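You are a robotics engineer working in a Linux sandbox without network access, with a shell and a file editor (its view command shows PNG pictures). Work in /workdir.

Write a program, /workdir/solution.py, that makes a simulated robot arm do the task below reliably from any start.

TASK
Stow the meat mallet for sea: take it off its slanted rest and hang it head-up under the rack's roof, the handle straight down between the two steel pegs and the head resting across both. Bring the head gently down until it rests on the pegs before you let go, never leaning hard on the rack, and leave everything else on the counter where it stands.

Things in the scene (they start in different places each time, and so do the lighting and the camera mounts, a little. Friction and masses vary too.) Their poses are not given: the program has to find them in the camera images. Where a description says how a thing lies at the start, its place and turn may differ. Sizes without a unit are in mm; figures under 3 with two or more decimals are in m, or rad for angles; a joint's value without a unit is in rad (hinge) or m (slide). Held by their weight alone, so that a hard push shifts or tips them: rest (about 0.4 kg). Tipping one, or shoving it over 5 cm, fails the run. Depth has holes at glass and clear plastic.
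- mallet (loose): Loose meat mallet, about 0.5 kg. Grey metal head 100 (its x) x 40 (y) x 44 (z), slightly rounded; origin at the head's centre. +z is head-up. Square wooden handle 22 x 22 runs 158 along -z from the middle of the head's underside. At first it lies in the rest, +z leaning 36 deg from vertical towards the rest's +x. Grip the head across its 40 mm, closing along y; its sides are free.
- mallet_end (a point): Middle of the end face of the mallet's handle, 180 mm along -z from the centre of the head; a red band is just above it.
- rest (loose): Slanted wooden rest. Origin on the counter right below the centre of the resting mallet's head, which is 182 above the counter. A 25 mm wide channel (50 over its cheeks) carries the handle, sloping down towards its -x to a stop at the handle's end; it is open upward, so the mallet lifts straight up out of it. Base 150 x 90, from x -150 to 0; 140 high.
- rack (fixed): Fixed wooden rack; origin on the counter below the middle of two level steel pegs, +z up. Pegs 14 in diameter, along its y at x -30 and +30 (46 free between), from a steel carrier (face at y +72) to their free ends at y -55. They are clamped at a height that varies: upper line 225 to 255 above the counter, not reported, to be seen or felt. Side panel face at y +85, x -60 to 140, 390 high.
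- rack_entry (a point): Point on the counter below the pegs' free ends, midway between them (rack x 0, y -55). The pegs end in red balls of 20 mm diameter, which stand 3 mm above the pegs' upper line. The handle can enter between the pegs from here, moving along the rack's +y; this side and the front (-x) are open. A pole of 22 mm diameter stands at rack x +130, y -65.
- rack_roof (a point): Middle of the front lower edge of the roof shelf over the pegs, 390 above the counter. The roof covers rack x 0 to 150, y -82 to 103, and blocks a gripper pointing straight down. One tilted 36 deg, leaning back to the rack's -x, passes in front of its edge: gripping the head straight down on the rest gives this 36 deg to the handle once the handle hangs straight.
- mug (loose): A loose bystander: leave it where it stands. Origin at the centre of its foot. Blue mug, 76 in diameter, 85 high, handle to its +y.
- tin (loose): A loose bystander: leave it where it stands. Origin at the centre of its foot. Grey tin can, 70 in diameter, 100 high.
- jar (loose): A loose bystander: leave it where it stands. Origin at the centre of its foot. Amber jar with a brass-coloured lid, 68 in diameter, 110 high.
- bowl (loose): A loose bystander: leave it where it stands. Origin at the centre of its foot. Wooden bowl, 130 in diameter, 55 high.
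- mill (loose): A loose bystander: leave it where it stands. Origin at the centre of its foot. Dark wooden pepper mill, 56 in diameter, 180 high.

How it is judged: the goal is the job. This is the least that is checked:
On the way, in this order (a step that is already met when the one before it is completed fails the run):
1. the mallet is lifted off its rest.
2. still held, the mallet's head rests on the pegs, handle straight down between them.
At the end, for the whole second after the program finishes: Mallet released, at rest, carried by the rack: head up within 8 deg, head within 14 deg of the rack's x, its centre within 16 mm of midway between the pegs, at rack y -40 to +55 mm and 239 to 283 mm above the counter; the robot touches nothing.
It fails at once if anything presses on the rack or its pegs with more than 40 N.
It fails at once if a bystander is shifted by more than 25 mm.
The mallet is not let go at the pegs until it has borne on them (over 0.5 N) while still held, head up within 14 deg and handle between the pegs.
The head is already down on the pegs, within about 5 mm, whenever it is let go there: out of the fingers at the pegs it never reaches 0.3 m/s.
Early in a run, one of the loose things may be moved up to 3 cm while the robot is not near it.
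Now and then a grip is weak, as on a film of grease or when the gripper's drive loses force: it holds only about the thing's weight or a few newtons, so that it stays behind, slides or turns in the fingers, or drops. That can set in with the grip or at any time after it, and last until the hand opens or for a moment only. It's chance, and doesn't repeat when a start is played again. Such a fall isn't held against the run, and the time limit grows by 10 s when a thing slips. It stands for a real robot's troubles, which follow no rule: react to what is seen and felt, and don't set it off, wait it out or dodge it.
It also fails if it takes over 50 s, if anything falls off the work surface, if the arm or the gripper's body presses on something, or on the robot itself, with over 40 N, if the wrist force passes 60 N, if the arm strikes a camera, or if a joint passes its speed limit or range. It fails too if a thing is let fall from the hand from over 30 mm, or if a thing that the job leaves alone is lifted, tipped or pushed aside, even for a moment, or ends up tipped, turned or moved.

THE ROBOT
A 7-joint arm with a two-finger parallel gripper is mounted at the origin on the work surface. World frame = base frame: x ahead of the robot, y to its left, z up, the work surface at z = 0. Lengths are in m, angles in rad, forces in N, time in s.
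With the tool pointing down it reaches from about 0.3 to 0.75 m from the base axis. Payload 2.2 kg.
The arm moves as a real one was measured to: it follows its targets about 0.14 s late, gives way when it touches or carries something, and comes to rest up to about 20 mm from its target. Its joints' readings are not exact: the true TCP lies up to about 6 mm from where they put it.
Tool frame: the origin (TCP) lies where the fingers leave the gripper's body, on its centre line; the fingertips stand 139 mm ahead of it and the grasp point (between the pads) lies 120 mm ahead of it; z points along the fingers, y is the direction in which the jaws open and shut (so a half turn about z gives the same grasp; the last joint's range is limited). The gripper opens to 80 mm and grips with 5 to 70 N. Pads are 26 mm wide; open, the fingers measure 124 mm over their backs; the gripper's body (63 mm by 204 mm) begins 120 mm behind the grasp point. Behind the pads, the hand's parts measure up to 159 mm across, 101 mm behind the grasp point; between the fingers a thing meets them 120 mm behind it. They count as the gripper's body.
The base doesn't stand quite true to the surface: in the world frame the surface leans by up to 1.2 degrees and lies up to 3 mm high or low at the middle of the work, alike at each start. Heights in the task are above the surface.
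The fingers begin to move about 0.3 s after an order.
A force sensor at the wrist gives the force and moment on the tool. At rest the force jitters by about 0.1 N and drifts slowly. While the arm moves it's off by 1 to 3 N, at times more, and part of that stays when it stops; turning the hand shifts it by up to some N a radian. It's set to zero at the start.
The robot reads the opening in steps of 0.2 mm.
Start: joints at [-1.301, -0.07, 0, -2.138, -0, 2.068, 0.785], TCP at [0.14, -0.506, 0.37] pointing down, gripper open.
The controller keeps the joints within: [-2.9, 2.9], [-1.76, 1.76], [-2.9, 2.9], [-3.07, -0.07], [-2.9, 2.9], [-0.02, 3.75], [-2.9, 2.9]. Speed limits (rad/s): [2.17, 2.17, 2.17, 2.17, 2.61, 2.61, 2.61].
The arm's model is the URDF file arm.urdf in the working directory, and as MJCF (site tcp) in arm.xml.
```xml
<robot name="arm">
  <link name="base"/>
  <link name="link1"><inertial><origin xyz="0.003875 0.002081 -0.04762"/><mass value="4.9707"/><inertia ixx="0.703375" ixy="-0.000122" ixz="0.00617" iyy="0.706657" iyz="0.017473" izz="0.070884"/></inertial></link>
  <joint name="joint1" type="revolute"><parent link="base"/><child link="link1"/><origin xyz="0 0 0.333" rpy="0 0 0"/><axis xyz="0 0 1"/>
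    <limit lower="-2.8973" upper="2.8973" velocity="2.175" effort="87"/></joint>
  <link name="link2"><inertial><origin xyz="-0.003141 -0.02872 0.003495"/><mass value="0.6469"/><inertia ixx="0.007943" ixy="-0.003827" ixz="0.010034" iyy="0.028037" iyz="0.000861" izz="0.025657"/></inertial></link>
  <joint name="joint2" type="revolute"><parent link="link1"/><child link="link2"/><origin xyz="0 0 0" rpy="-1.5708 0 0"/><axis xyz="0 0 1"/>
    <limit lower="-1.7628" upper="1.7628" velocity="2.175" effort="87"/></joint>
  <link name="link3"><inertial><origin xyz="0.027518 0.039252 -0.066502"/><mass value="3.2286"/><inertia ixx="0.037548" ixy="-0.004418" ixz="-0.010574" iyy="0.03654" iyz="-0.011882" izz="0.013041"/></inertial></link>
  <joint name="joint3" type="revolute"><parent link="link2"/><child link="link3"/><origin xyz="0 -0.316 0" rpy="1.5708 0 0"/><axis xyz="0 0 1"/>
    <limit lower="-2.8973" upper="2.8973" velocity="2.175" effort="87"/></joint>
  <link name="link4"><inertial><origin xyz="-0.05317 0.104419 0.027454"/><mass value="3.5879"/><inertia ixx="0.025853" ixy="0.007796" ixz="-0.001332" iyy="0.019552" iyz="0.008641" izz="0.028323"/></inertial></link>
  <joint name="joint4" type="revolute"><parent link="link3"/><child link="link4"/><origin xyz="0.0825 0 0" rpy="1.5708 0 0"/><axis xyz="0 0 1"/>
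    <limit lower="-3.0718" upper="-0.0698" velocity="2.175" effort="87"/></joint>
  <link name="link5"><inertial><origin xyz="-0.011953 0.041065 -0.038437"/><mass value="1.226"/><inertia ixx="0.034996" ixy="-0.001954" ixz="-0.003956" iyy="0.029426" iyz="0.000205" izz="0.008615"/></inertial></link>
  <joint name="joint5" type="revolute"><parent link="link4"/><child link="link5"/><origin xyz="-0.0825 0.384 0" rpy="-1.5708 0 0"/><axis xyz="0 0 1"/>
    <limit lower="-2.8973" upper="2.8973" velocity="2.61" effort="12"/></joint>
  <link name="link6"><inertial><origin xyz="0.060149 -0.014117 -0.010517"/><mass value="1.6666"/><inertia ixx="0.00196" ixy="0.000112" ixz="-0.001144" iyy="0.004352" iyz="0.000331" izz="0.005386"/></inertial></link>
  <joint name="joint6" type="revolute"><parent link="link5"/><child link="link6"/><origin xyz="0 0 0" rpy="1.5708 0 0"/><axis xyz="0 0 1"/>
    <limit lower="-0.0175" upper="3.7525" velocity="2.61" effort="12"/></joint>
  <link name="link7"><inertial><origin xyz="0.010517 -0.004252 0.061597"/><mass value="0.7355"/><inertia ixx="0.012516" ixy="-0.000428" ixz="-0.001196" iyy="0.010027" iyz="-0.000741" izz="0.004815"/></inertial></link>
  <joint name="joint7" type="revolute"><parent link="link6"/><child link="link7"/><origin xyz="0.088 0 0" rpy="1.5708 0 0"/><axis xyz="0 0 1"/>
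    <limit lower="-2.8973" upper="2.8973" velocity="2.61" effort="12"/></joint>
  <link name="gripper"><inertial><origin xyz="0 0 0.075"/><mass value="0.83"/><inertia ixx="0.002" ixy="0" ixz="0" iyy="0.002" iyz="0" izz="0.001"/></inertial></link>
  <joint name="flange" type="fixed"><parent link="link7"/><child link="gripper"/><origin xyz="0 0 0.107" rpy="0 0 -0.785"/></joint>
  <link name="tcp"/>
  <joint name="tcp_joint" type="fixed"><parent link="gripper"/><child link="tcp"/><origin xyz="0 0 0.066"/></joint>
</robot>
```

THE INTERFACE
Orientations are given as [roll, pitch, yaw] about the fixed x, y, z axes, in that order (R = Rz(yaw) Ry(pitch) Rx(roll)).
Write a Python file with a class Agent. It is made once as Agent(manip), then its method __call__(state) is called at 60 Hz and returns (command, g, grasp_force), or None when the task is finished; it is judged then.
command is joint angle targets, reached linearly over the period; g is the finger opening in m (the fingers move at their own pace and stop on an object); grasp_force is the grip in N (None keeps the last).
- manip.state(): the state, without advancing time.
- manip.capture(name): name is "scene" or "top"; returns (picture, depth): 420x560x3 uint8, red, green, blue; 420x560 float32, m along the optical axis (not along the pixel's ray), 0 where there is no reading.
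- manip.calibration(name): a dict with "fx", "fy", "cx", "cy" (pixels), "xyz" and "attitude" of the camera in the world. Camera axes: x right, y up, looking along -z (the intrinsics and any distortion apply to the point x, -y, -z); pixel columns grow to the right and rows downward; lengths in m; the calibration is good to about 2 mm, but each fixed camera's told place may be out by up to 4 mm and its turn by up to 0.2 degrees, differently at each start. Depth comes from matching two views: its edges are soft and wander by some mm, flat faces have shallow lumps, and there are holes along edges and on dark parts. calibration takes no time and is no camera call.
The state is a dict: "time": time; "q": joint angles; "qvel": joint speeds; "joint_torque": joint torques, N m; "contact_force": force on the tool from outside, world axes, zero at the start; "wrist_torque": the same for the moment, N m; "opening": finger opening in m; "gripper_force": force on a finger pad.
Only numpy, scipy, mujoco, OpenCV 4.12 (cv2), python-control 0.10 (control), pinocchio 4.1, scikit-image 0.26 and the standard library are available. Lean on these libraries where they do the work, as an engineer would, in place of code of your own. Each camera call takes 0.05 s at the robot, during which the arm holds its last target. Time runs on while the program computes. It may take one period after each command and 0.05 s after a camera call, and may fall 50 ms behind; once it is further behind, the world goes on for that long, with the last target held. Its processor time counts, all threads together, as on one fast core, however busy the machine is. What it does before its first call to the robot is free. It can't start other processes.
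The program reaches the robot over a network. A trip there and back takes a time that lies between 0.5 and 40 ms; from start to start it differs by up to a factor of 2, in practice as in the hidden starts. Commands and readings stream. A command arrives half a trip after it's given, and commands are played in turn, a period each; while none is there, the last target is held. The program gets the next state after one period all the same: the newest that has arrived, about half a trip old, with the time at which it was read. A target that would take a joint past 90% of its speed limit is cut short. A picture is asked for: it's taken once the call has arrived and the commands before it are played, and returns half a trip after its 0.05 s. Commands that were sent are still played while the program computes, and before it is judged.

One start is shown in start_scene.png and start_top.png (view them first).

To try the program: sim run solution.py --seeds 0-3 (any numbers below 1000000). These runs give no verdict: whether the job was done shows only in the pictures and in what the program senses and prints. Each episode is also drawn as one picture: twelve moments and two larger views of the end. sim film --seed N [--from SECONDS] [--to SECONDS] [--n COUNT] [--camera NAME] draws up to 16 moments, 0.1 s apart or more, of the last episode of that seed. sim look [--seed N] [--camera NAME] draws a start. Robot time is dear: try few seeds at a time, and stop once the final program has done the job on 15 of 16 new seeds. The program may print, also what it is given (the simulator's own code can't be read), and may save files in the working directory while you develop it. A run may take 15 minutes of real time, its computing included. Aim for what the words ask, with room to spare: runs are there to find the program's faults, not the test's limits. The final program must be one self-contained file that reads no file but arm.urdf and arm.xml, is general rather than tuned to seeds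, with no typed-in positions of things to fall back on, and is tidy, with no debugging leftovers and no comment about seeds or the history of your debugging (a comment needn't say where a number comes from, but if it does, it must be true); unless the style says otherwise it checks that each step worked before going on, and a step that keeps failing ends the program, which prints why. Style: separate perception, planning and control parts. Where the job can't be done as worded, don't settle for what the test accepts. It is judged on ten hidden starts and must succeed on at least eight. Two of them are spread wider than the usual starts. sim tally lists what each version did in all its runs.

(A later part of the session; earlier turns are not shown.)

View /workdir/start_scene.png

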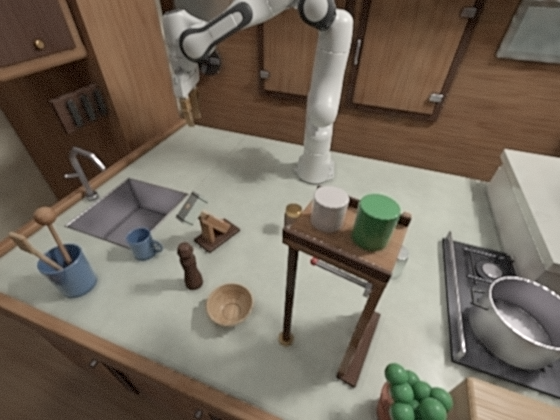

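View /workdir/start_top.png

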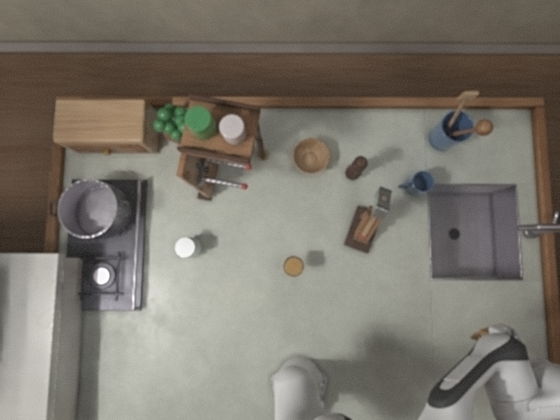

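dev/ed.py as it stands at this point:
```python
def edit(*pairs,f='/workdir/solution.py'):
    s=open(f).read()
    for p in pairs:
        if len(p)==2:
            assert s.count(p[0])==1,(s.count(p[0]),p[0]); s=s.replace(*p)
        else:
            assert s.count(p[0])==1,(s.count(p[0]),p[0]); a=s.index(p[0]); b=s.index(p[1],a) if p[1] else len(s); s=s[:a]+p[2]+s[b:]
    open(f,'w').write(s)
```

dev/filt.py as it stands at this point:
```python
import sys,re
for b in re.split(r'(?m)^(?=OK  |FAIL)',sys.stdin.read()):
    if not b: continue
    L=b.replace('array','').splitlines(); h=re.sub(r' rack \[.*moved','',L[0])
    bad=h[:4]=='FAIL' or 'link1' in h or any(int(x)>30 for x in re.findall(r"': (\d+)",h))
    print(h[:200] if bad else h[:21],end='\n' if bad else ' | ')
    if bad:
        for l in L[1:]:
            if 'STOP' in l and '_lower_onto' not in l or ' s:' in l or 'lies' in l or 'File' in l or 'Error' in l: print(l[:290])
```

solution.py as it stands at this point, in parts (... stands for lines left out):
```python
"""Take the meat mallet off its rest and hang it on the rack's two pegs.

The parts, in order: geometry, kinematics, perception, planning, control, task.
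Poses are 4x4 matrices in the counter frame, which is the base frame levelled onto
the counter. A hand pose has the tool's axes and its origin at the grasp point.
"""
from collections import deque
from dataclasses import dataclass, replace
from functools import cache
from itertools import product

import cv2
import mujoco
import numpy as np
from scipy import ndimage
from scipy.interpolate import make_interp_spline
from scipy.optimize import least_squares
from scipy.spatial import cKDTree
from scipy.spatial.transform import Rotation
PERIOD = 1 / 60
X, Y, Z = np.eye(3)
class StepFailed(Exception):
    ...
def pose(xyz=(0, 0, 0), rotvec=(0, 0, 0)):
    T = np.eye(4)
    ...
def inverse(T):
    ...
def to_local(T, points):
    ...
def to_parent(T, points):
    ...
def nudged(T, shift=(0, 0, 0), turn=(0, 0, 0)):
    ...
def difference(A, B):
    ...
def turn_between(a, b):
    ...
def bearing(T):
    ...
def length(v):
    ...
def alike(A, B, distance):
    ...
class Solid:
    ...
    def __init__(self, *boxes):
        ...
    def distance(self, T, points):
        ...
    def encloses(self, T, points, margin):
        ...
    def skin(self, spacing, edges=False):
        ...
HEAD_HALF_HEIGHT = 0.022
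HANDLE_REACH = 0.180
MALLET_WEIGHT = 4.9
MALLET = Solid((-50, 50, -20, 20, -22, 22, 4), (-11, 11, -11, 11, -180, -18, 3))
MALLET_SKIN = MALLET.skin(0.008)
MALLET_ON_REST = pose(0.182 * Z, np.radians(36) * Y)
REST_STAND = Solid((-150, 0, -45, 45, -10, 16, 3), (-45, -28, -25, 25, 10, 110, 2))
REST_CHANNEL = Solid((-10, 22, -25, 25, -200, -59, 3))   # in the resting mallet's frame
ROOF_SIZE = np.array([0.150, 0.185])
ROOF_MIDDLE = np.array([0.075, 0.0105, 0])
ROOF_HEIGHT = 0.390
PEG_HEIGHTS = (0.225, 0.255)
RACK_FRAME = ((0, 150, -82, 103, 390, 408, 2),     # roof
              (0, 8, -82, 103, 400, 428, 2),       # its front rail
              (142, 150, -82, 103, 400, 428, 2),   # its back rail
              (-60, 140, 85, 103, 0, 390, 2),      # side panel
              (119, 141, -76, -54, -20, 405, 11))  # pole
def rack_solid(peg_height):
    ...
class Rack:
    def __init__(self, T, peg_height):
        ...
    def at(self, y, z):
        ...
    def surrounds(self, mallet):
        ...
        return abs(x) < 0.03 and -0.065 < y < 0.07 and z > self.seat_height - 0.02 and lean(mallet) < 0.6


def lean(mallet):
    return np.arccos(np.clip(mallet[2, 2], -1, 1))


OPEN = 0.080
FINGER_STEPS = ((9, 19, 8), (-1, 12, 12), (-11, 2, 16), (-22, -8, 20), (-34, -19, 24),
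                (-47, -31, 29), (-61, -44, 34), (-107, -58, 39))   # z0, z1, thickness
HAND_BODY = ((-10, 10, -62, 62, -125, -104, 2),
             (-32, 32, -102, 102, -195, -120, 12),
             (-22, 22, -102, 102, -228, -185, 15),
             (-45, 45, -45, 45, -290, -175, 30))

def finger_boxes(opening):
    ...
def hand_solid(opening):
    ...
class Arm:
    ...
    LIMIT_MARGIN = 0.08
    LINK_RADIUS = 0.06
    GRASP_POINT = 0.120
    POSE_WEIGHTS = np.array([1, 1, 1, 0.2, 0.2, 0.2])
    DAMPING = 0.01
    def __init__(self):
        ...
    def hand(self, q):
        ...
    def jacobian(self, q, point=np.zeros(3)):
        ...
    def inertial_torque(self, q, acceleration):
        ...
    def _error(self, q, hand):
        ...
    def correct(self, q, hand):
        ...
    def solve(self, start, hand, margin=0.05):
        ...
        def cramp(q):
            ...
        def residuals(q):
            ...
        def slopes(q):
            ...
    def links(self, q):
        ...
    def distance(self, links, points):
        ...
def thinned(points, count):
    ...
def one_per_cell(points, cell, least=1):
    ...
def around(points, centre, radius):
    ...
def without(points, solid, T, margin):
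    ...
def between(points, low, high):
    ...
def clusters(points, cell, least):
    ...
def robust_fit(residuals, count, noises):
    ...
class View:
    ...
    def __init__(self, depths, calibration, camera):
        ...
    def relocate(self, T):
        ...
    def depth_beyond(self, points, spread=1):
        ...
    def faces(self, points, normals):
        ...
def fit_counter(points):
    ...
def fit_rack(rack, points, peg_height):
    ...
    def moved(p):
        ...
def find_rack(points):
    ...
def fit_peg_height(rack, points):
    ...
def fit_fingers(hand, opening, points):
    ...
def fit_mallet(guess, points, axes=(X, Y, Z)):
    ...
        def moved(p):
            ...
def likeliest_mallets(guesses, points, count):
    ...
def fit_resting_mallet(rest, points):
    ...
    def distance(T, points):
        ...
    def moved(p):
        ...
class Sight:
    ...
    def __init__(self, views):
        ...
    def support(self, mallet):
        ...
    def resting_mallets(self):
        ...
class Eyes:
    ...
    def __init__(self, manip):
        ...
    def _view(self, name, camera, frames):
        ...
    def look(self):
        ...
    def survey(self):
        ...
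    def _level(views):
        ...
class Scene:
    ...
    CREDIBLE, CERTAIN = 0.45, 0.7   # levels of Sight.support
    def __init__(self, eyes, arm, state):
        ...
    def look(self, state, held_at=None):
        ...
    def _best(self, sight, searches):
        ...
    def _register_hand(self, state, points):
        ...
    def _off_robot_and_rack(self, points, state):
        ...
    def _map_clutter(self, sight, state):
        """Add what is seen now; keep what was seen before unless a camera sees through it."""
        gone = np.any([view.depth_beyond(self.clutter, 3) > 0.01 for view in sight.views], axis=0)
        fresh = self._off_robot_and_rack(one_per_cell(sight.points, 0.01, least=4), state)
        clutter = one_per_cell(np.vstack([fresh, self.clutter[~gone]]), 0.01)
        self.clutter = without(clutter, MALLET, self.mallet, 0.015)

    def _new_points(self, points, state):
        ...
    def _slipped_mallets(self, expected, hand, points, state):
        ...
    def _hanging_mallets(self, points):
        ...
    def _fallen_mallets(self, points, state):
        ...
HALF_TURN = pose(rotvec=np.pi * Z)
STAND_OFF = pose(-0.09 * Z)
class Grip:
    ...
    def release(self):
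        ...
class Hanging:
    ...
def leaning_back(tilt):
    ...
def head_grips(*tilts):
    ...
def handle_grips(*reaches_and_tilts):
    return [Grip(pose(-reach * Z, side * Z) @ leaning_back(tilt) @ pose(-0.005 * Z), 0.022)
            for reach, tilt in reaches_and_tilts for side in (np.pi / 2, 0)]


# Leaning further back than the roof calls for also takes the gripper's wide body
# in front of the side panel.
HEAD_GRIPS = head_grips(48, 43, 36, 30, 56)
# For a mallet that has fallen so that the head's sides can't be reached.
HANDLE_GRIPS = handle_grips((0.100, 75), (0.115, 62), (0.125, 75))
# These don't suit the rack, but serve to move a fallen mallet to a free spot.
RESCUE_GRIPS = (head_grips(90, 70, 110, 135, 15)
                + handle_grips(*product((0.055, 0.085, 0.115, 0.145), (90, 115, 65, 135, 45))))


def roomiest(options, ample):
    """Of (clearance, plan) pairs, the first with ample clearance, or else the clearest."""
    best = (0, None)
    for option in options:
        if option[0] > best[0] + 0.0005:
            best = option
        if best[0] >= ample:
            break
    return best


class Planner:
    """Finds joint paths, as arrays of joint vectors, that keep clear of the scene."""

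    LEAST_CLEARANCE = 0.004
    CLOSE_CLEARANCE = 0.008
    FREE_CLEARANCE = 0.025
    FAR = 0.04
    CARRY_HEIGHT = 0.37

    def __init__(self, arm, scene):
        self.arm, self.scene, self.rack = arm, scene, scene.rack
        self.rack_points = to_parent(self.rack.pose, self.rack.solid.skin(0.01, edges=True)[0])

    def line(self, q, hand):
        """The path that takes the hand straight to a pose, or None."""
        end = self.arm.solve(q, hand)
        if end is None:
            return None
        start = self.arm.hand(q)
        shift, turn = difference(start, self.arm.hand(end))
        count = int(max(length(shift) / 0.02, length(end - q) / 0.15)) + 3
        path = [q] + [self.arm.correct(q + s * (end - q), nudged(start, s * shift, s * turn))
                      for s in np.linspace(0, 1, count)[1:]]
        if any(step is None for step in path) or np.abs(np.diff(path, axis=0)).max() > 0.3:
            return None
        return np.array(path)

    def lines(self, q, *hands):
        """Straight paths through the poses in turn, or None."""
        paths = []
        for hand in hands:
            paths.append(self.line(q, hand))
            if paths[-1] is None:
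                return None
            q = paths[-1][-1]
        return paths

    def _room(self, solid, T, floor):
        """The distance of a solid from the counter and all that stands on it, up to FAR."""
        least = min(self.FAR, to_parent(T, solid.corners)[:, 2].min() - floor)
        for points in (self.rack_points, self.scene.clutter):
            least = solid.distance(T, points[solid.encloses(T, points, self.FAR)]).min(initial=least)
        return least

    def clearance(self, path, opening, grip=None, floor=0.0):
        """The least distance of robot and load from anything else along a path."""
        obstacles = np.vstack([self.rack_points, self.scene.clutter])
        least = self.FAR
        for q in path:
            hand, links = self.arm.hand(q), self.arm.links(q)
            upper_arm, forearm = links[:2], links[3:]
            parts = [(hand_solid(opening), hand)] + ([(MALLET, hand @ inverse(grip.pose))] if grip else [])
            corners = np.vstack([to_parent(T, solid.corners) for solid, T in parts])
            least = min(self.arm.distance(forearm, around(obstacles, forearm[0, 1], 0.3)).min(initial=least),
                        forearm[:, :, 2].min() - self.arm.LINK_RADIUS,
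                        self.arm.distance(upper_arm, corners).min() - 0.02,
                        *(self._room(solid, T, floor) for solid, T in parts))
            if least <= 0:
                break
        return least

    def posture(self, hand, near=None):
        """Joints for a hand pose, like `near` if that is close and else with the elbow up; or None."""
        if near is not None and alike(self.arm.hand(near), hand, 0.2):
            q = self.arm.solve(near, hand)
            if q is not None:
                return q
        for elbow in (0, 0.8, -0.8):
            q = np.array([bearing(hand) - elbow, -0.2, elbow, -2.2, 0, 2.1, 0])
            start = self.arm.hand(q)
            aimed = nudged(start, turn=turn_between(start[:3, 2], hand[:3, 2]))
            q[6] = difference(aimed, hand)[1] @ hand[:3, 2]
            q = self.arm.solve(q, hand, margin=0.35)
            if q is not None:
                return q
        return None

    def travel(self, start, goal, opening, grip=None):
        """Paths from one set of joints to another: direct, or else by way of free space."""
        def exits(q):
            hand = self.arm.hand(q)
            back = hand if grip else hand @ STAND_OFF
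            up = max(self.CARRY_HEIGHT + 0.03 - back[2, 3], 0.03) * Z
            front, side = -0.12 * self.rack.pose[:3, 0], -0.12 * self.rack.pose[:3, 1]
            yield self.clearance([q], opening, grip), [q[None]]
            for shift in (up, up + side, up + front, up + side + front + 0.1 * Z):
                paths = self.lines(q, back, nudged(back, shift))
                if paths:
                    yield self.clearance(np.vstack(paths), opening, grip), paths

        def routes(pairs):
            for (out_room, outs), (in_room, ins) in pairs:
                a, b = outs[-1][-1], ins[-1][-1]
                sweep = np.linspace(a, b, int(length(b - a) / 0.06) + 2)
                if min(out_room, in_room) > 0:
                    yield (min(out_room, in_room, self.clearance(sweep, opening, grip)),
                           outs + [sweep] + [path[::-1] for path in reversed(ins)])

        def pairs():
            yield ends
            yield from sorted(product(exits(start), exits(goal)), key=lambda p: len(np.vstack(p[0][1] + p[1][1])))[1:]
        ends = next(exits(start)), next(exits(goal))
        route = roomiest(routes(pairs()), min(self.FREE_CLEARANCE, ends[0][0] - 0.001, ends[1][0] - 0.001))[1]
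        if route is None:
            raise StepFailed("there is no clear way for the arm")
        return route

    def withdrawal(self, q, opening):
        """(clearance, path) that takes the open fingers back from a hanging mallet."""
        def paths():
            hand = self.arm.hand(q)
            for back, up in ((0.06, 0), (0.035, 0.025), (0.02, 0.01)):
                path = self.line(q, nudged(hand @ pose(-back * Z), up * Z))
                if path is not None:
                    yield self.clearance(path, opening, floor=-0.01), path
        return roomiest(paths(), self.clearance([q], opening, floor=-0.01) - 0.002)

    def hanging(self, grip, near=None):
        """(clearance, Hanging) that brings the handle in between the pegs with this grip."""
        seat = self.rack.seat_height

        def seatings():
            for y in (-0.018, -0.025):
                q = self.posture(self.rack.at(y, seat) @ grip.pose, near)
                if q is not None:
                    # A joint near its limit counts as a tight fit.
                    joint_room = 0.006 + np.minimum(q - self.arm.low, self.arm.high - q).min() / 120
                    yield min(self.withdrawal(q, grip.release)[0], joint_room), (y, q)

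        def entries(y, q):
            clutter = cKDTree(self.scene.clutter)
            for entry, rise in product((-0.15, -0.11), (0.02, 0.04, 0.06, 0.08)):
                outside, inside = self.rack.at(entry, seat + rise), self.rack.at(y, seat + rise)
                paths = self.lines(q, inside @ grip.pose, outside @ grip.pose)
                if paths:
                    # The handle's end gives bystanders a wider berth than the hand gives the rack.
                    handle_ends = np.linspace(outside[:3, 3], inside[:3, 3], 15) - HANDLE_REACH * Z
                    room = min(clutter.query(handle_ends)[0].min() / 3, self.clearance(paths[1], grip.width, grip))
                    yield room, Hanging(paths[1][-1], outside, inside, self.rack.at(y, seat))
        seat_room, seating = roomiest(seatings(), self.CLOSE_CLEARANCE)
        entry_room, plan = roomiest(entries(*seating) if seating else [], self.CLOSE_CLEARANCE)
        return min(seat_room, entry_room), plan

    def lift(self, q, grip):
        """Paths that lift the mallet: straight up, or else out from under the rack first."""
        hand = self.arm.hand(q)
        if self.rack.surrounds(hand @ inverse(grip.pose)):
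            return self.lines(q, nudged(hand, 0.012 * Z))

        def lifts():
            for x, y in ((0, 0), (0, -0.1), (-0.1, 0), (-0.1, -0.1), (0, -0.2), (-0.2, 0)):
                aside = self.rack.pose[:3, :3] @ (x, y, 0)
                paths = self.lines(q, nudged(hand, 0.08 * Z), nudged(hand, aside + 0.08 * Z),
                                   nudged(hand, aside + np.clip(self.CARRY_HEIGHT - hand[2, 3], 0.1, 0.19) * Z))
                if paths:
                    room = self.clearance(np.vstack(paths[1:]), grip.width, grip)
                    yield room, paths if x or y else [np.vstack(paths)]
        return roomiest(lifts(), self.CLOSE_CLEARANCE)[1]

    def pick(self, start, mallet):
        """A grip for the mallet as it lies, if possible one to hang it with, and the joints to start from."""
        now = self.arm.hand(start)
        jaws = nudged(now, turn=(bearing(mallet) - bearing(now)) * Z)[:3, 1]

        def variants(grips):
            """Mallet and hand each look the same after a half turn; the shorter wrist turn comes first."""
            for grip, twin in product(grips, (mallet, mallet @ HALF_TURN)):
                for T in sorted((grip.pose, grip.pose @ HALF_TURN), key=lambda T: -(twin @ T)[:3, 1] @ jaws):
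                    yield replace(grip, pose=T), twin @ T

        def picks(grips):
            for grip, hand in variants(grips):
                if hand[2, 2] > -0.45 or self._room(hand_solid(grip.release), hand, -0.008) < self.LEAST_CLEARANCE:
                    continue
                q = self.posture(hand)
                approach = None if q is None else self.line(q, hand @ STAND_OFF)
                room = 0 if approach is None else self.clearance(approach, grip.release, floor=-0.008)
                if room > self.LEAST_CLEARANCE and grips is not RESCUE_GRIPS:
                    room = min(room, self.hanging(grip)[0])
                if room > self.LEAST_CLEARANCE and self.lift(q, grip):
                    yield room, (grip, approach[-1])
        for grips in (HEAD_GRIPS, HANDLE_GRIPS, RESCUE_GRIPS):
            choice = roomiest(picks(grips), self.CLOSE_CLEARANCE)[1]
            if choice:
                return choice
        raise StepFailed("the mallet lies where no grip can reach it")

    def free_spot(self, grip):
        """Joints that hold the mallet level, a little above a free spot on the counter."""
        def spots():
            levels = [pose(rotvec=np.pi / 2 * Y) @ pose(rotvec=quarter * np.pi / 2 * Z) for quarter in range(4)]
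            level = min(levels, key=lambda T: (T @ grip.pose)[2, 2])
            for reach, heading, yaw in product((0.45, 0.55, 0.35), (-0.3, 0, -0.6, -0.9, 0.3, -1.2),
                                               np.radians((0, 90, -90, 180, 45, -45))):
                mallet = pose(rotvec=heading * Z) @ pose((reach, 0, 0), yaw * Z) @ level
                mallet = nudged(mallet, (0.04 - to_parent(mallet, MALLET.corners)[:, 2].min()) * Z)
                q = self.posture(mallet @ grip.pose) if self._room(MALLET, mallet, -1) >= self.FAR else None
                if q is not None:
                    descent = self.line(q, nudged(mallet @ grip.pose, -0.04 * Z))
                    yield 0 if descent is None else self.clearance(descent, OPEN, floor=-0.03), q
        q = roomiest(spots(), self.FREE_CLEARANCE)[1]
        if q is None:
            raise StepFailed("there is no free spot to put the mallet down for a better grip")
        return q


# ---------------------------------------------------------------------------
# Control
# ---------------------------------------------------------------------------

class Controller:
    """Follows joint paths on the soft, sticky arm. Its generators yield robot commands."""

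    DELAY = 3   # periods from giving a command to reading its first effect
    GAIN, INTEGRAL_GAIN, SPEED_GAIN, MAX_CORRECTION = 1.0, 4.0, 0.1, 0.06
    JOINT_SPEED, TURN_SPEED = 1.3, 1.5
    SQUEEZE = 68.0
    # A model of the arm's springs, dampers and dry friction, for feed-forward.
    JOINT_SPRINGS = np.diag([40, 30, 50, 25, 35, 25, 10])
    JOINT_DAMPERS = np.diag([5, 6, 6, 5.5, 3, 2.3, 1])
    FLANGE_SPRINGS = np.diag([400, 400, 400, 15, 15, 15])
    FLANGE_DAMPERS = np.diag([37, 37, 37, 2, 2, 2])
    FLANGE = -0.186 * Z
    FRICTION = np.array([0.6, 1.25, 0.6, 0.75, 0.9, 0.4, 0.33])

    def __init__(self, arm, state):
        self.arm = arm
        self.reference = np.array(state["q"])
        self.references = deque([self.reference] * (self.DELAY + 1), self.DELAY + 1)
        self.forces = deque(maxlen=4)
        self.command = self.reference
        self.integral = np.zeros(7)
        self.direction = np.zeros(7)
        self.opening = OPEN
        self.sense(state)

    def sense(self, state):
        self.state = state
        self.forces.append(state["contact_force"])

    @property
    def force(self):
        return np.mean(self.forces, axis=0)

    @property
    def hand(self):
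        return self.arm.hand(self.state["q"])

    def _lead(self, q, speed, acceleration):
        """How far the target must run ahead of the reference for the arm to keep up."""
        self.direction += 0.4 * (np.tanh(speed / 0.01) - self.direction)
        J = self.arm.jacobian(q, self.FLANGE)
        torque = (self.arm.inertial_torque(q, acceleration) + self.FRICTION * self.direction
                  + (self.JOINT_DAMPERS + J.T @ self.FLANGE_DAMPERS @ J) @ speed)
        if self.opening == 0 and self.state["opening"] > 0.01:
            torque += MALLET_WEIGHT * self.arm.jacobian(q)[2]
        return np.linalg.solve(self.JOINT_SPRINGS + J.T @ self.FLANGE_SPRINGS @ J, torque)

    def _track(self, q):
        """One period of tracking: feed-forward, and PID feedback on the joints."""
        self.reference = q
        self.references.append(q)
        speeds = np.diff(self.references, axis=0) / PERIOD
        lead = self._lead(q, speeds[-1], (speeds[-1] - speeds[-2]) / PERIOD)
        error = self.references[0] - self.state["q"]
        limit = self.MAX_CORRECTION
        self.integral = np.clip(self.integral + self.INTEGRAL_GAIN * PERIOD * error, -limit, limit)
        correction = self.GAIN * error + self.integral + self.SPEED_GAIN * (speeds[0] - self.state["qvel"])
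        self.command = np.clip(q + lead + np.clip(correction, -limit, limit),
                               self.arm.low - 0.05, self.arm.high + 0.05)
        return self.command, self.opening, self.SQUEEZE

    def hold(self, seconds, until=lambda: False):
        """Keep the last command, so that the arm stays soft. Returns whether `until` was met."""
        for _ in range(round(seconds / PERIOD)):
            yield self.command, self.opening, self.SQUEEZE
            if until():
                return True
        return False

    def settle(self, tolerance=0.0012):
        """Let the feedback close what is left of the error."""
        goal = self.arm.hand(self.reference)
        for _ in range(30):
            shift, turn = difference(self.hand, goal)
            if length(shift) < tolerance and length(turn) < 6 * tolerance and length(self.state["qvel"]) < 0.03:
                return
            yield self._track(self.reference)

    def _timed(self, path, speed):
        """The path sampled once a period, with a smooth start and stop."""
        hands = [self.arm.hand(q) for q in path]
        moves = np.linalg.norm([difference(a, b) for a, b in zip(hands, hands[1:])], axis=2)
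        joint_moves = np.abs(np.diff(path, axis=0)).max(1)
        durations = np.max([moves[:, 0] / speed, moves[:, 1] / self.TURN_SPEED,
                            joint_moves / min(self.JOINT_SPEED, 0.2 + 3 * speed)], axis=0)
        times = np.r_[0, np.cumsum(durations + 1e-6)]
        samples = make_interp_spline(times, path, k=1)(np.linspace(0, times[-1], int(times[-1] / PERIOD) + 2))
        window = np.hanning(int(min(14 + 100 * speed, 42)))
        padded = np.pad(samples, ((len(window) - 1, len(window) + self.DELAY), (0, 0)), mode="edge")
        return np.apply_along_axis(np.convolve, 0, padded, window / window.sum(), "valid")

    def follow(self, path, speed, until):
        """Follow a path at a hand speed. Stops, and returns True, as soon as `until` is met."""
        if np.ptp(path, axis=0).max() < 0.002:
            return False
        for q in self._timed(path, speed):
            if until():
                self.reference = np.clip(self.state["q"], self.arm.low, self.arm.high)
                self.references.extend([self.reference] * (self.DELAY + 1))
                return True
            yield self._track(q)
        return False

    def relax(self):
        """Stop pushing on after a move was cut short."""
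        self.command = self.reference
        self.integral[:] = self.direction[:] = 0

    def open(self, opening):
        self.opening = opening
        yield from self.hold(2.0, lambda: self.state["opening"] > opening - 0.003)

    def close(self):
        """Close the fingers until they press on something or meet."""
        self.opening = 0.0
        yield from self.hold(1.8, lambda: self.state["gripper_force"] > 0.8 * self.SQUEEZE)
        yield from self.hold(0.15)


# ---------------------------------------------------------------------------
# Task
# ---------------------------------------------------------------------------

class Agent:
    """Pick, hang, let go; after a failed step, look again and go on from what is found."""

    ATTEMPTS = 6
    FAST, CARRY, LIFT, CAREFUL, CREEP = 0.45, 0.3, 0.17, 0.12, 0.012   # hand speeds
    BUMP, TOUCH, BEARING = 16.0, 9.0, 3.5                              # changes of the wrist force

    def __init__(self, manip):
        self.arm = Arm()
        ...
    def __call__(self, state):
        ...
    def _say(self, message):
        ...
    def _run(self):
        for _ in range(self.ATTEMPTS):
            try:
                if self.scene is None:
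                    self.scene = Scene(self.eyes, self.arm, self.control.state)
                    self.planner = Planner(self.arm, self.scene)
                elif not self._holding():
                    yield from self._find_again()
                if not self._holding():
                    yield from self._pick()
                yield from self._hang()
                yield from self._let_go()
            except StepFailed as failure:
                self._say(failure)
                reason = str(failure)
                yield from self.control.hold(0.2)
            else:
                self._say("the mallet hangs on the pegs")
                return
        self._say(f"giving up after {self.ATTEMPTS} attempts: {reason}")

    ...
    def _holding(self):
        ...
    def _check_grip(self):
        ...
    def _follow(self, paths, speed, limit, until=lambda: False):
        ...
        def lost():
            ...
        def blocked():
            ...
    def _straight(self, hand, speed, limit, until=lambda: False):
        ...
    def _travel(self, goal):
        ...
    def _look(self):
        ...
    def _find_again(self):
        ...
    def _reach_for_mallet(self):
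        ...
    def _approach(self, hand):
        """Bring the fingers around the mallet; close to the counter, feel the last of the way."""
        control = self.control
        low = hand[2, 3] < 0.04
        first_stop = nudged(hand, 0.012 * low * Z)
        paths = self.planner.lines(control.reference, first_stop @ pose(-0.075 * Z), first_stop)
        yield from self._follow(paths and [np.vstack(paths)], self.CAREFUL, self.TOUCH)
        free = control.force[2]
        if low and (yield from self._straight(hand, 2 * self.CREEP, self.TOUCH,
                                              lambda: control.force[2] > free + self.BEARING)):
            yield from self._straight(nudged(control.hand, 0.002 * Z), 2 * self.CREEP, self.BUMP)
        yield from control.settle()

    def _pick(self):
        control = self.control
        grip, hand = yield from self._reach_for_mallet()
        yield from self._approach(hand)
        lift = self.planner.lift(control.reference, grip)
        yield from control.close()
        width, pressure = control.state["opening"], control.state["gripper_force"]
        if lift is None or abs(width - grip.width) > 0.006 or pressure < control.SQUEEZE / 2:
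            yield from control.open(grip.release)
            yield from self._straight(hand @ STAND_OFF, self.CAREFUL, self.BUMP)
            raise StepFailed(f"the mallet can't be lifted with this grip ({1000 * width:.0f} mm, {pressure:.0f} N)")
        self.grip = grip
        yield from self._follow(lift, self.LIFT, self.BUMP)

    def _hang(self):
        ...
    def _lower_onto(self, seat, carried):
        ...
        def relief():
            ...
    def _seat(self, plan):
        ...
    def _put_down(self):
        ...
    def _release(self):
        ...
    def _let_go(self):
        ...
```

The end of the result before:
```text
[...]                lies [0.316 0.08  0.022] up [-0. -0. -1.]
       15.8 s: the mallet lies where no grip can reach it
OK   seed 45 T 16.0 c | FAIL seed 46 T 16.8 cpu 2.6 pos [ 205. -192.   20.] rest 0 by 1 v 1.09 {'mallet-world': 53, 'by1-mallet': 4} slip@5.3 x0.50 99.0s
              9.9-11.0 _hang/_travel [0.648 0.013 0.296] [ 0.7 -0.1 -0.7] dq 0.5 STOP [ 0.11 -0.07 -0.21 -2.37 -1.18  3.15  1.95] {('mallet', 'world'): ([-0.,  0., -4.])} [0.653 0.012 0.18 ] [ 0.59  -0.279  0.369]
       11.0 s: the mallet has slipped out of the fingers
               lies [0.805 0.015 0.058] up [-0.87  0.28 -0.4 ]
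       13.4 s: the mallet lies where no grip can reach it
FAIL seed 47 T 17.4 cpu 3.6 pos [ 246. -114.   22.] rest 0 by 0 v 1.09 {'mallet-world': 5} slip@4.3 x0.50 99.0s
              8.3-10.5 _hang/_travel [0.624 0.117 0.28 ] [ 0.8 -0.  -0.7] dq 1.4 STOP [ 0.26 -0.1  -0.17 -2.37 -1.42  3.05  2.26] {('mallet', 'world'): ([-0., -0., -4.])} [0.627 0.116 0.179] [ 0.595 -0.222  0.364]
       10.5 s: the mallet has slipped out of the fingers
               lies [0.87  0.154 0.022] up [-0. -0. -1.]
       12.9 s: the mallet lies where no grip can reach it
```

```bash
cd /workdir/dev; python - <<'E'
from ed import edit
edit(
("OPEN = 0.080\n",'''def on_rest(mallet):
    """Whether the mallet has the height and slant that it has in its rest."""
    return abs(mallet[2, 3] - MALLET_ON_REST[2, 3]) < 0.015 and abs(lean(mallet) - lean(MALLET_ON_REST)) < 0.15


OPEN = 0.080
'''),
("        self.clutter = without(clutter, MALLET, self.mallet, 0.015)","        fallen = self.mallet[2, 3] < 0.15\n        self.clutter = without(clutter, MALLET, self.mallet, 0.009 if fallen else 0.025)"),
("(90, 115, 65, 135, 45))))","(90, 115, 65, 135, 45)), (0.165, 150)))"),
("        self.rack_points = to_parent(self.rack.pose, self.rack.solid.skin(0.01, edges=True)[0])\n","        self.rack_points = to_parent(self.rack.pose, self.rack.solid.skin(0.01, edges=True)[0])\n        self.blocked_hands = []\n"),
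('    def _room(self','    def withdrawal','''    def _obstacles(self):
        return np.vstack([self.rack_points, self.scene.clutter])

    def _room(self, solid, T, obstacles, floor):
        """The distance of a solid from the obstacles and from the level `floor`, up to FAR."""
        least = min(self.FAR, to_parent(T, solid.corners)[:, 2].min() - floor)
        return solid.distance(T, obstacles[solid.encloses(T, obstacles, self.FAR)]).min(initial=least)

    def clearance(self, path, opening, grip=None, floor=0.0, obstacles=None):
        """The least distance of robot and load from anything else along a path."""
        obstacles = self._obstacles() if obstacles is None else obstacles
        least = self.FAR
        for q in path:
            hand, links = self.arm.hand(q), self.arm.links(q)
            upper_arm, forearm = links[:2], links[3:]
            nearby = around(obstacles, to_parent(hand, -0.15 * Z), 0.38)
            parts = [(hand_solid(opening), hand)] + ([(MALLET, hand @ inverse(grip.pose))] if grip else [])
            corners = np.vstack([to_parent(T, solid.corners) for solid, T in parts])
            least = min(self.arm.distance(forearm, around(nearby, forearm[0, 1], 0.3)).min(initial=least),
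                        forearm[:, :, 2].min() - self.arm.LINK_RADIUS,
                        self.arm.distance(upper_arm, corners).min() - 0.02,
                        *(self._room(solid, T, nearby, floor) for solid, T in parts))
            if least <= 0:
                break
        return least

    def postures(self, hand, near=None):
        """Joints for a hand pose: like `near` if that is turned much the same way, then with the elbow up."""
        starts = []
        if near is not None and length(difference(self.arm.hand(near), hand)[1]) < 1.4:
            starts.append(near)
        for elbow in (0, 0.8, -0.8):
            q = np.array([bearing(hand) - elbow, -0.2, elbow, -2.2, 0, 2.1, 0])
            start = self.arm.hand(q)
            aimed = nudged(start, turn=turn_between(start[:3, 2], hand[:3, 2]))
            q[6] = difference(aimed, hand)[1] @ hand[:3, 2]
            starts.append(q)
        solutions = (self.arm.solve(q, hand, margin=0.35) for q in starts)
        return (q for q in solutions if q is not None)

    def _sweep(self, a, b, halvings=2):
        """A path from joints a to joints b, bent so that the hand goes fairly straight."""
        if not halvings:
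            return np.linspace(a, b, int(length(b - a) / 0.06) + 2)
        middle, start = (a + b) / 2, self.arm.hand(a)
        shift, turn = difference(start, self.arm.hand(b))
        bent = self.arm.solve(middle, nudged(start, shift / 2, turn / 2))
        if bent is not None and length(bent - middle) < 0.4 * length(b - a):
            middle = bent
        return np.vstack([self._sweep(a, middle, halvings - 1), self._sweep(middle, b, halvings - 1)[1:]])

    def travel(self, start, goal, opening, grip=None):
        """Paths from one set of joints to another: direct, or else by way of free space."""
        obstacles = self._obstacles()
        if grip is None:
            obstacles = np.vstack([obstacles, to_parent(self.scene.mallet, MALLET_SKIN[0])])

        def room(paths):
            return self.clearance(np.vstack(paths), opening, grip, obstacles=obstacles)

        def exits(q):
            hand = self.arm.hand(q)
            back = hand if grip else hand @ pose(-0.04 * Z)
            up = max(self.CARRY_HEIGHT + 0.03 - back[2, 3], 0.03) * Z
            front, side = -0.12 * self.rack.pose[:3, 0], -0.12 * self.rack.pose[:3, 1]
            yield room([q]), [q[None]]
            for shift in (up / 2, up, up + side, up + front, up + side + front + 0.1 * Z):
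                paths = self.lines(q, nudged(back, shift))
                if paths:
                    yield room(paths), paths

        def pairs():
            yield ends
            detours = sorted(product(exits(start), exits(goal)), key=lambda p: len(np.vstack(p[0][1] + p[1][1])))
            yield from detours[1:]

        def routes():
            for (out_room, out), (in_room, into) in pairs():
                if min(out_room, in_room) > 0:
                    sweep = self._sweep(out[0][-1], into[0][-1])
                    yield min(out_room, in_room, room([sweep])), [out[0], sweep, into[0][::-1]]
        ends = next(exits(start)), next(exits(goal))
        route = roomiest(routes(), min(self.FREE_CLEARANCE, 0.8 * ends[0][0], 0.8 * ends[1][0]))[1]
        if route is None:
            raise StepFailed("there is no clear way for the arm")
        return route

'''),
('''            for y in (-0.018, -0.025):
                q = self.posture(self.rack.at(y, seat) @ grip.pose, near)
                if q is not None:
''','''            for y in (-0.018, -0.025):
                for q in islice(self.postures(self.rack.at(y, seat) @ grip.pose, near), choices):
'''),
('''        seat_room, seating = roomiest(seatings(), self.CLOSE_CLEARANCE)
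        entry_room, plan = roomiest(entries(*seating) if seating else [], self.CLOSE_CLEARANCE)
        return min(seat_room, entry_room), plan
''','''        for rank in range(3):
            seat_room, seating = roomiest(seatings(rank), self.CLOSE_CLEARANCE)
            entry_room, plan = roomiest(entries(*seating) if seating else [], self.CLOSE_CLEARANCE)
            if plan:
                break
        return min(seat_room, entry_room), plan
'''),
("def seatings():","def seatings(rank):"),("grip.pose, near), choices):","grip.pose, near), rank, rank + 1):"),
("from itertools import product","from itertools import islice, product"),
('    def lift(self','    def pick','''    def lift(self, q, grip):
        """Paths that lift the mallet: straight up, or if it has fallen under something, aside first."""
        hand = self.arm.hand(q)
        mallet = hand @ inverse(grip.pose)
        up = np.clip(self.CARRY_HEIGHT - hand[2, 3], 0.1, 0.19) * Z
        if on_rest(mallet):
            return self.lines(q, nudged(hand, up))
        eased = nudged(hand, 0.012 * Z)
        if self.rack.surrounds(mallet):
            return self.lines(q, eased)

        def lifts():
            for step, heading in [(0, 0), *product((0.07, 0.16), np.radians(range(0, 360, 45)))]:
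                aside = step * np.array([np.cos(heading), np.sin(heading), 0])
                paths = self.lines(q, eased, nudged(eased, aside), nudged(hand, aside + up))
                if paths:
                    room = self.clearance(np.vstack(paths[1:]), grip.width, grip, floor=-0.01)
                    yield room, paths if step else [np.vstack(paths)]
        return roomiest(lifts(), self.LEAST_CLEARANCE)[1]

'''),
('                if hand[2, 2] > -0.45','                approach = None','''                if (hand[2, 2] > -0.45 or any(alike(hand, blocked, 0.015) for blocked in self.blocked_hands)
                        or self._room(hand_solid(grip.release), hand, obstacles, -0.008) < self.LEAST_CLEARANCE):
                    continue
                q = next(self.postures(hand), None)
'''),
("        now = self.arm.hand(start)\n","        now, obstacles = self.arm.hand(start), self._obstacles()\n"),
("self.hanging(grip)[0]","self.hanging(grip, q)[0]"),
('''                q = self.posture(mallet @ grip.pose) if self._room(MALLET, mallet, -1) >= self.FAR else None
                if q is not None:
''','''                if self._room(MALLET, mallet, self._obstacles(), -self.FAR) < self.FAR:
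                    continue
                for q in islice(self.postures(mallet @ grip.pose), 1):
'''),
("product((0.45, 0.55, 0.35)","product((0.5, 0.43, 0.58, 0.36)"),
('''        yield from self._follow(paths and [np.vstack(paths)], self.CAREFUL, self.TOUCH)
''','''        speed = self.CAREFUL if on_rest(self.scene.mallet) else self.CAREFUL / 2
        try:
            yield from self._follow(paths and [np.vstack(paths)], speed, self.TOUCH)
        except StepFailed:
            self.planner.blocked_hands += [hand, hand @ HALF_TURN]
            raise
'''),
('        for _ in range(self.ATTEMPTS):','    # Moving','''        failures = Counter()
        while True:
            try:
                if self.scene is None:
                    self.scene = Scene(self.eyes, self.arm, self.control.state)
                    self.planner = Planner(self.arm, self.scene)
                elif not self._holding():
                    yield from self._find_again()
                if not self._holding():
                    yield from self._pick()
                yield from self._hang()
                yield from self._let_go()
            except StepFailed as failure:
                failures[str(failure)] += 1
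                if failures[str(failure)] == self.ATTEMPTS:
                    self._say(f"giving up: {failure}")
                    return
                self._say(failure)
                yield from self.control.hold(0.2)
            else:
                self._say("the mallet hangs on the pegs")
                return

'''),
("ATTEMPTS = 6","ATTEMPTS = 3"),("from collections import deque","from collections import Counter, deque"),
('''f"the mallet can't be lifted with this grip ({1000 * width:.0f} mm, {pressure:.0f} N)"''','''"the grip is not fit to lift the mallet"'''),
)
E
cd ..; HOOK=dev/hook.py python dev/mock.py 'range(48)' 1.4 none > data/out0.txt; python dev/filt.py < data/out0.txt; echo; grep -c ' s:' data/out0.txt; grep '_hang/_travel' data/out0.txt | grep -o 'dq.*' | sort | uniq -c | tr '\n' ' '; HOOK=dev/hook.py python dev/mock.py 'range(48)' 1 drop > data/out.txt; python dev/filt.py < data/out.txt | grep -v '_hang/\|slipped out'
```

```text
OK   seed 0 T 19.2 cp | OK   seed 1 T 18.0 cp | OK   seed 2 T 19.2 cp | OK   seed 3 T 18.3 cp | OK   seed 4 T 17.9 cp | OK   seed 5 T 18.1 cp | OK   seed 6 T 18.0 cp | OK   seed 7 T 19.0 cp | OK   seed 8 T 18.4 cp | OK   seed 9 T 19.9 cp | OK   seed 10 T 18.5 c | OK   seed 11 T 19.5 c | OK   seed 12 T 19.2 c | OK   seed 13 T 18.1 c | OK   seed 14 T 19.8 c | OK   seed 15 T 18.4 c | OK   seed 16 T 18.4 c | OK   seed 17 T 20.1 c | OK   seed 18 T 18.4 c | OK   seed 19 T 21.1 c | OK   seed 20 T 18.2 c | OK   seed 21 T 17.8 c | OK   seed 22 T 19.7 c | OK   seed 23 T 17.9 c | OK   seed 24 T 17.3 c | OK   seed 25 T 20.7 c | OK   seed 26 T 17.5 c | OK   seed 27 T 19.0 c | OK   seed 28 T 18.3 c | OK   seed 29 T 20.3 c | OK   seed 30 T 18.8 c | OK   seed 31 T 20.8 c | OK   seed 32 T 22.4 c | OK   seed 33 T 19.1 c | OK   seed 34 T 17.6 c | OK   seed 35 T 17.3 c | OK   seed 36 T 17.9 c | OK   seed 37 T 18.3 c | OK   seed 38 T 18.7 c | OK   seed 39 T 17.3 c | OK   seed 40 T 18.9 c | OK   seed 41 T 17.7 c | OK   seed 42 T 20.4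 c | OK   seed 43 T 18.7 c | OK   seed 44 T 17.4 c | OK   seed 45 T 17.6 c | OK   seed 46 T 20.7 c | OK   seed 47 T 18.1 c | 
1
      1 dq 0.0       1 dq 0.1       3 dq 0.2       3 dq 0.4       1 dq 0.6       2 dq 0.7       1 dq 0.8       1 dq 0.9       6 dq 1.0       6 dq 1.1      12 dq 1.2       4 dq 1.3       2 dq 1.4       3 dq 1.5       2 dq 1.6       2 dq 1.7       3 dq 1.8       2 dq 1.9       1 dq 2.0       2 dq 2.3       1 dq 2.4       1 dq 2.5 OK   seed 0 T 17.3 cp | OK   seed 1 T 49.8 cpu 3.5 pos [ -1. -18. 275.] rest 0 by 2 v 1.32 {'mallet-world': 16, 'mallet-rest': 5, 'link1-world': 34, 'mallet-rack': 7} slip@2.4 x0.50 99.0s
               lies [ 0.532 -0.202  0.032] up [ 0.22  0.   -0.98]
       28.9 s: this grip does not suit the rack, so the mallet was put down
FAIL seed 2 T 60.0 cpu 7.4 pos [ -1. -19. 257.] rest 0 by 0 v 1.29 {'mallet-world': 19, 'mallet-rest': 6} slip@2.4 x0.50 99.0s
               lies [ 0.568 -0.129  0.032] up [ 0.22  0.   -0.98]
       34.8 s: this grip does not suit the rack, so the mallet was put down
OK   seed 3 T 54.1 cp | FAIL seed 4 T 19.6 cpu 3.8 pos [-260.  -95.   22.] rest 0 by 0 v 1.10 {'mallet-world': 5} slip@6.7 x0.50 99.0s
       13.8 s: the hand has met something and backed off
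               lies [0.43  0.089 0.022] up [ 0. -0. -1.]
       15.9 s: the mallet lies where no grip can reach it
OK   seed 5 T 16.8 cp | OK   seed 6 T 17.4 cp | OK   seed 7 T 57.6 cp | OK   seed 8 T 17.1 cpu 1.1 pos [ -1. -17. 271.] rest 0 by 0 v 1.10 {'mallet-rest': 5, 'mallet-rack': 36} slip@8.1 x0.50 99.0s
OK   seed 9 T 16.5 cpu 1.1 pos [ -1. -17. 270.] rest 0 by 0 v 1.11 {'mallet-rest': 6, 'mallet-rack': 52} slip@7.7 x0.50 99.0s
OK   seed 10 T 39.1 c | OK   seed 11 T 16.5 c | FAIL seed 12 T 60.0 cpu 9.7 pos [ -0. -18. 252.] rest 0 by 0 v 1.31 {'mallet-world': 10, 'link1-world': 16, 'mallet-rack': 6} slip@4.1 x0.50 99.0s
               lies [0.532 0.345 0.02 ] up [-0. -1.  0.]
       12.5 s: the mallet lies where no grip can reach it
              24.5-25.2 _pick/_approach/_straight [0.523 0.257 0.025] [ 0.1  0.4 -0.9] dq 0.0 STOP [ 0.09  0.41  0.29 -2.24  0.75  2.73 -1.  ] {('link1', 'world'): ([ 5.,  2., -7.]), ('mallet', 'world'): ([ 0., -0., -4.])} [0.532 0.345 0.02 ] [0.534 0.343 0.02 ]
       40.8 s: this grip does not suit the rack, so the mallet was put down
FAIL seed 13 T 16.4 cpu 2.4 pos [ 178. -127.   20.] rest 0 by 0 v 1.10 {'mallet-world': 29} slip@6.3 x0.50 99.0s
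               lies [0.851 0.179 0.027] up [ 0.01  0.94 -0.35]
       14.2 s: there is no clear way for the arm
FAIL seed 14 T 29.5 cpu 4.6 pos [ -41. -288.   54.] rest 0 by 0 v 1.11 {'mallet-world': 5} slip@2.8 x0.50 99.0s
               lies [ 0.627 -0.083  0.054] up [-0.97  0.    0.24]
       13.8 s: the mallet is not to be seen
OK   seed 15 T 45.6 c | OK   seed 16 T 55.1 c | OK   seed 17 T 30.3 c | OK   seed 18 T 55.0 c | OK   seed 19 T 58.3 cpu 5.1 pos [ -1. -18. 249.] rest 0 by 0 v 1.31 {'mallet-world': 10, 'link1-world': 6, 'mallet-rack': 11} slip@6.3 x0.50 99.0s
               lies [0.55  0.346 0.057] up [ 0.12 -0.96  0.24]
              22.6-23.4 _pick/_approach/_straight [0.541 0.252 0.024] [ 0.   0.4 -0.9] dq 0.0 STOP [ 0.06  0.44  0.28 -2.19  0.7   2.7  -1.  ] {('link1', 'world'): ([ 2.,  1., -4.]), ('mallet', 'world'): ([-0., -0., -6.])} [0.551 0.339 0.02 ] [0.55  0.339 0.02 ]
       38.3 s: this grip does not suit the rack, so the mallet was put down
OK   seed 20 T 55.9 cpu 3.5 pos [ -2. -17. 263.] rest 0 by 0 v 1.31 {'mallet-world': 8, 'link1-world': 18, 'mallet-rack': 6} slip@6.6 x0.50 99.0s
               lies [0.761 0.041 0.022] up [-0. -0. -1.]
       34.9 s: this grip does not suit the rack, so the mallet was put down
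              39.9-40.5 _pick/_approach/_straight [ 0.238 -0.453  0.026] [-0.2 -0.2 -1. ] dq 0.0 STOP [-0.89  0.29 -0.13 -2.36 -0.44  2.64 -0.52] {('link1', 'world'): ([  5.,  -8., -15.]), ('mallet', 'world'): ([ 0., -0., -5.])} [ 0.316 -0.394  0.02 ] [ 0.316 -0.392  0.02 ]
OK   seed 21 T 35.8 c | OK   seed 22 T 16.8 c | OK   seed 23 T 15.7 c | OK   seed 24 T 56.9 c | FAIL seed 25 T 60.0 cpu 6.5 pos [-128. -556.  157.] rest 0 by 9 v 1.31 {'mallet-world': 33, 'mallet-rest': 8, 'by3-link1': 17} slip@1.1 x0.50 99.0s
              6.3-7.5 _pick [ 0.47  -0.255  0.343] [ 0.2  0.1 -1. ] dq 0.5 STOP [-0.52 -0.22 -0.04 -2.1   0.17  2.02 -0.14] {} [ 0.473 -0.252  0.179] [ 0.469 -0.255  0.182]
               lies [ 0.49  -0.237  0.032] up [ 0.21  0.02 -0.98]
       27.0 s: this grip does not suit the rack, so the mallet was put down
OK   seed 26 T 15.3 cpu 1.0 pos [  1. -20. 268.] rest 0 by 0 v 1.11 {'mallet-rest': 6, 'mallet-rack': 58} slip@6.1 x0.50 99.0s
OK   seed 27 T 31.7 c | OK   seed 28 T 17.3 c | FAIL seed 29 T 60.0 cpu 5.7 pos [  2. -17. 255.] rest 0 by 0 v 1.33 {'mallet-world': 19, 'mallet-rack': 7} slip@4.7 x0.50 99.0s
               lies [0.734 0.084 0.022] up [-0.  0. -1.]
       34.5 s: this grip does not suit the rack, so the mallet was put down
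FAIL seed 30 T 70.7 cpu 27.3 pos [ -22. -508.   20.] rest 0 by 0 v 1.30 {'mallet-world': 12, 'by1-mallet': 1} slip@4.8 x0.50 99.0s
               lies [0.742 0.037 0.023] up [-0.    0.03 -1.  ]
       36.9 s: this grip does not suit the rack, so the mallet was put down
       46.0 s: the grip is not fit to lift the mallet
       46.9 s: the mallet lies where no grip can reach it
OK   seed 31 T 55.7 cpu 3.6 pos [ -1. -18. 261.] rest 0 by 0 v 1.28 {'mallet-world': 13, 'mallet-rest': 16, 'link1-world': 8, 'mallet-rack': 7} slip@6.5 x0.50 99.0s
               lies [0.664 0.045 0.18 ] up [-0.02  0.    1.  ]
       33.6 s: this grip does not suit the rack, so the mallet was put down
              38.4-39.1 _pick/_approach/_straight [ 0.241 -0.305  0.026] [-0.3  0.4 -0.9] dq 0.0 STOP [-0.9   0.31 -0.01 -2.26 -0.    2.09 -2.39] {('link1', 'world'): ([ 0., -2., -8.]), ('mallet', 'world'): ([ 0., -0., -5.])} [ 0.313 -0.392  0.02 ] [ 0.314 -0.392  0.02 ]
FAIL seed 32 T 18.1 cpu 3.4 pos [164.   9.  20.] rest 0 by 0 v 1.09 {'mallet-world': 7} slip@6.6 x0.50 99.0s
               lies [0.667 0.242 0.021] up [0.   1.   0.06]
       14.8 s: the mallet lies where no grip can reach it
OK   seed 33 T 54.1 cpu 3.4 pos [  0. -18. 255.] rest 0 by 0 v 1.31 {'mallet-world': 24, 'link1-world': 23, 'mallet-rack': 7} slip@3.7 x0.50 99.0s
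               lies [0.68  0.126 0.02 ] up [ 0. -1.  0.]
              16.0-16.4 _pick/_approach/_straight [0.566 0.1   0.031] [ 0.4  0.1 -0.9] dq 0.0 STOP [ 0.09  0.35  0.11 -2.52  0.17  3.31  0.6 ] {('link1', 'world'): ([ 5.,  1., -6.]), ('mallet', 'world'): ([ 0., -0., -6.])} [0.68  0.126 0.02 ] [0.681 0.124 0.02 ]
       33.4 s: this grip does not suit the rack, so the mallet was put down
              39.0-39.6 _pick/_approach/_straight [ 0.251 -0.313  0.028] [-0.2  0.2 -1. ] dq 0.0 STOP [-0.9   0.17  0.   -2.47  0.01  2.38  0.79] {('link1', 'world'): ([ 1., -1., -8.]), ('mallet', 'world'): ([ 0., -0., -6.])} [ 0.311 -0.389  0.02 ] [ 0.311 -0.391  0.02 ]
OK   seed 34 T 17.0 c | OK   seed 35 T 25.7 c | OK   seed 36 T 24.4 c | OK   seed 37 T 54.4 cpu 3.9 pos [  0. -17. 268.] rest 0 by 0 v 1.29 {'mallet-world': 17, 'link1-world': 37, 'mallet-rack': 6} slip@3.8 x0.50 99.0s
               lies [0.703 0.144 0.02 ] up [ 0. -1.  0.]
              16.6-17.2 _pick/_approach/_straight [0.652 0.125 0.027] [ 0.4  0.2 -0.9] dq 0.0 STOP [-0.05  0.52  0.23 -2.2   0.13  3.14  0.42] {('link1', 'world'): ([ 22.,   1., -30.]), ('mallet', 'world'): ([-0.,  0., -6.])} [0.703 0.144 0.02 ] [0.705 0.146 0.02 ]
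       33.1 s: this grip does not suit the rack, so the mallet was put down
              38.2-38.9 _pick/_approach/_straight [ 0.252 -0.315  0.025] [-0.2  0.2 -1. ] dq 0.0 STOP [-0.9   0.19  0.   -2.46  0.01  2.38  0.76] {('link1', 'world'): ([  1.,  -1., -20.]), ('mallet', 'world'): ([-0., -0., -6.])} [ 0.312 -0.392  0.02 ] [ 0.313 -0.391  0.02 ]
FAIL seed 38 T 17.0 cpu 2.3 pos [ 224. -141.   22.] rest 0 by 0 v 1.10 {'mallet-world': 5} slip@7.0 x0.50 99.0s
               lies [0.808 0.069 0.022] up [-0.  0. -1.]
       14.9 s: the mallet lies where no grip can reach it
FAIL seed 39 T 18.1 cpu 4.3 pos [ 190. -128.   20.] rest 0 by 0 v 1.12 {'mallet-world': 30} slip@5.9 x0.50 99.0s
               lies [0.727 0.064 0.035] up [ 0.33  0.94 -0.  ]
       13.9 s: the mallet lies where no grip can reach it
OK   seed 40 T 16.9 c | OK   seed 41 T 16.6 c | FAIL seed 42 T 15.5 cpu 2.3 pos [253. -86.  22.] rest 0 by 0 v 1.09 {'mallet-world': 15} slip@4.9 x0.50 99.0s
               lies [0.904 0.171 0.029] up [ 0.31  0.11 -0.94]
       13.2 s: the mallet lies where no grip can reach it
OK   seed 43 T 34.3 c | OK   seed 44 T 38.0 c | OK   seed 45 T 16.3 c | OK   seed 46 T 53.1 cpu 3.9 pos [  1. -17. 266.] rest 0 by 14 v 1.33 {'mallet-world': 11, 'by3-link1': 3, 'mallet-rack': 10} slip@5.3 x0.50 99.0s
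               lies [0.702 0.199 0.02 ] up [-0. -1.  0.]
       33.7 s: this grip does not suit the rack, so the mallet was put down
FAIL seed 47 T 15.1 cpu 2.6 pos [ 256. -161.   22.] rest 0 by 0 v 1.10 {'mallet-world': 5} slip@4.3 x0.50 99.0s
               lies [0.88  0.106 0.022] up [ 0. -0. -1.]
       12.8 s: the mallet lies where no grip can reach it
```

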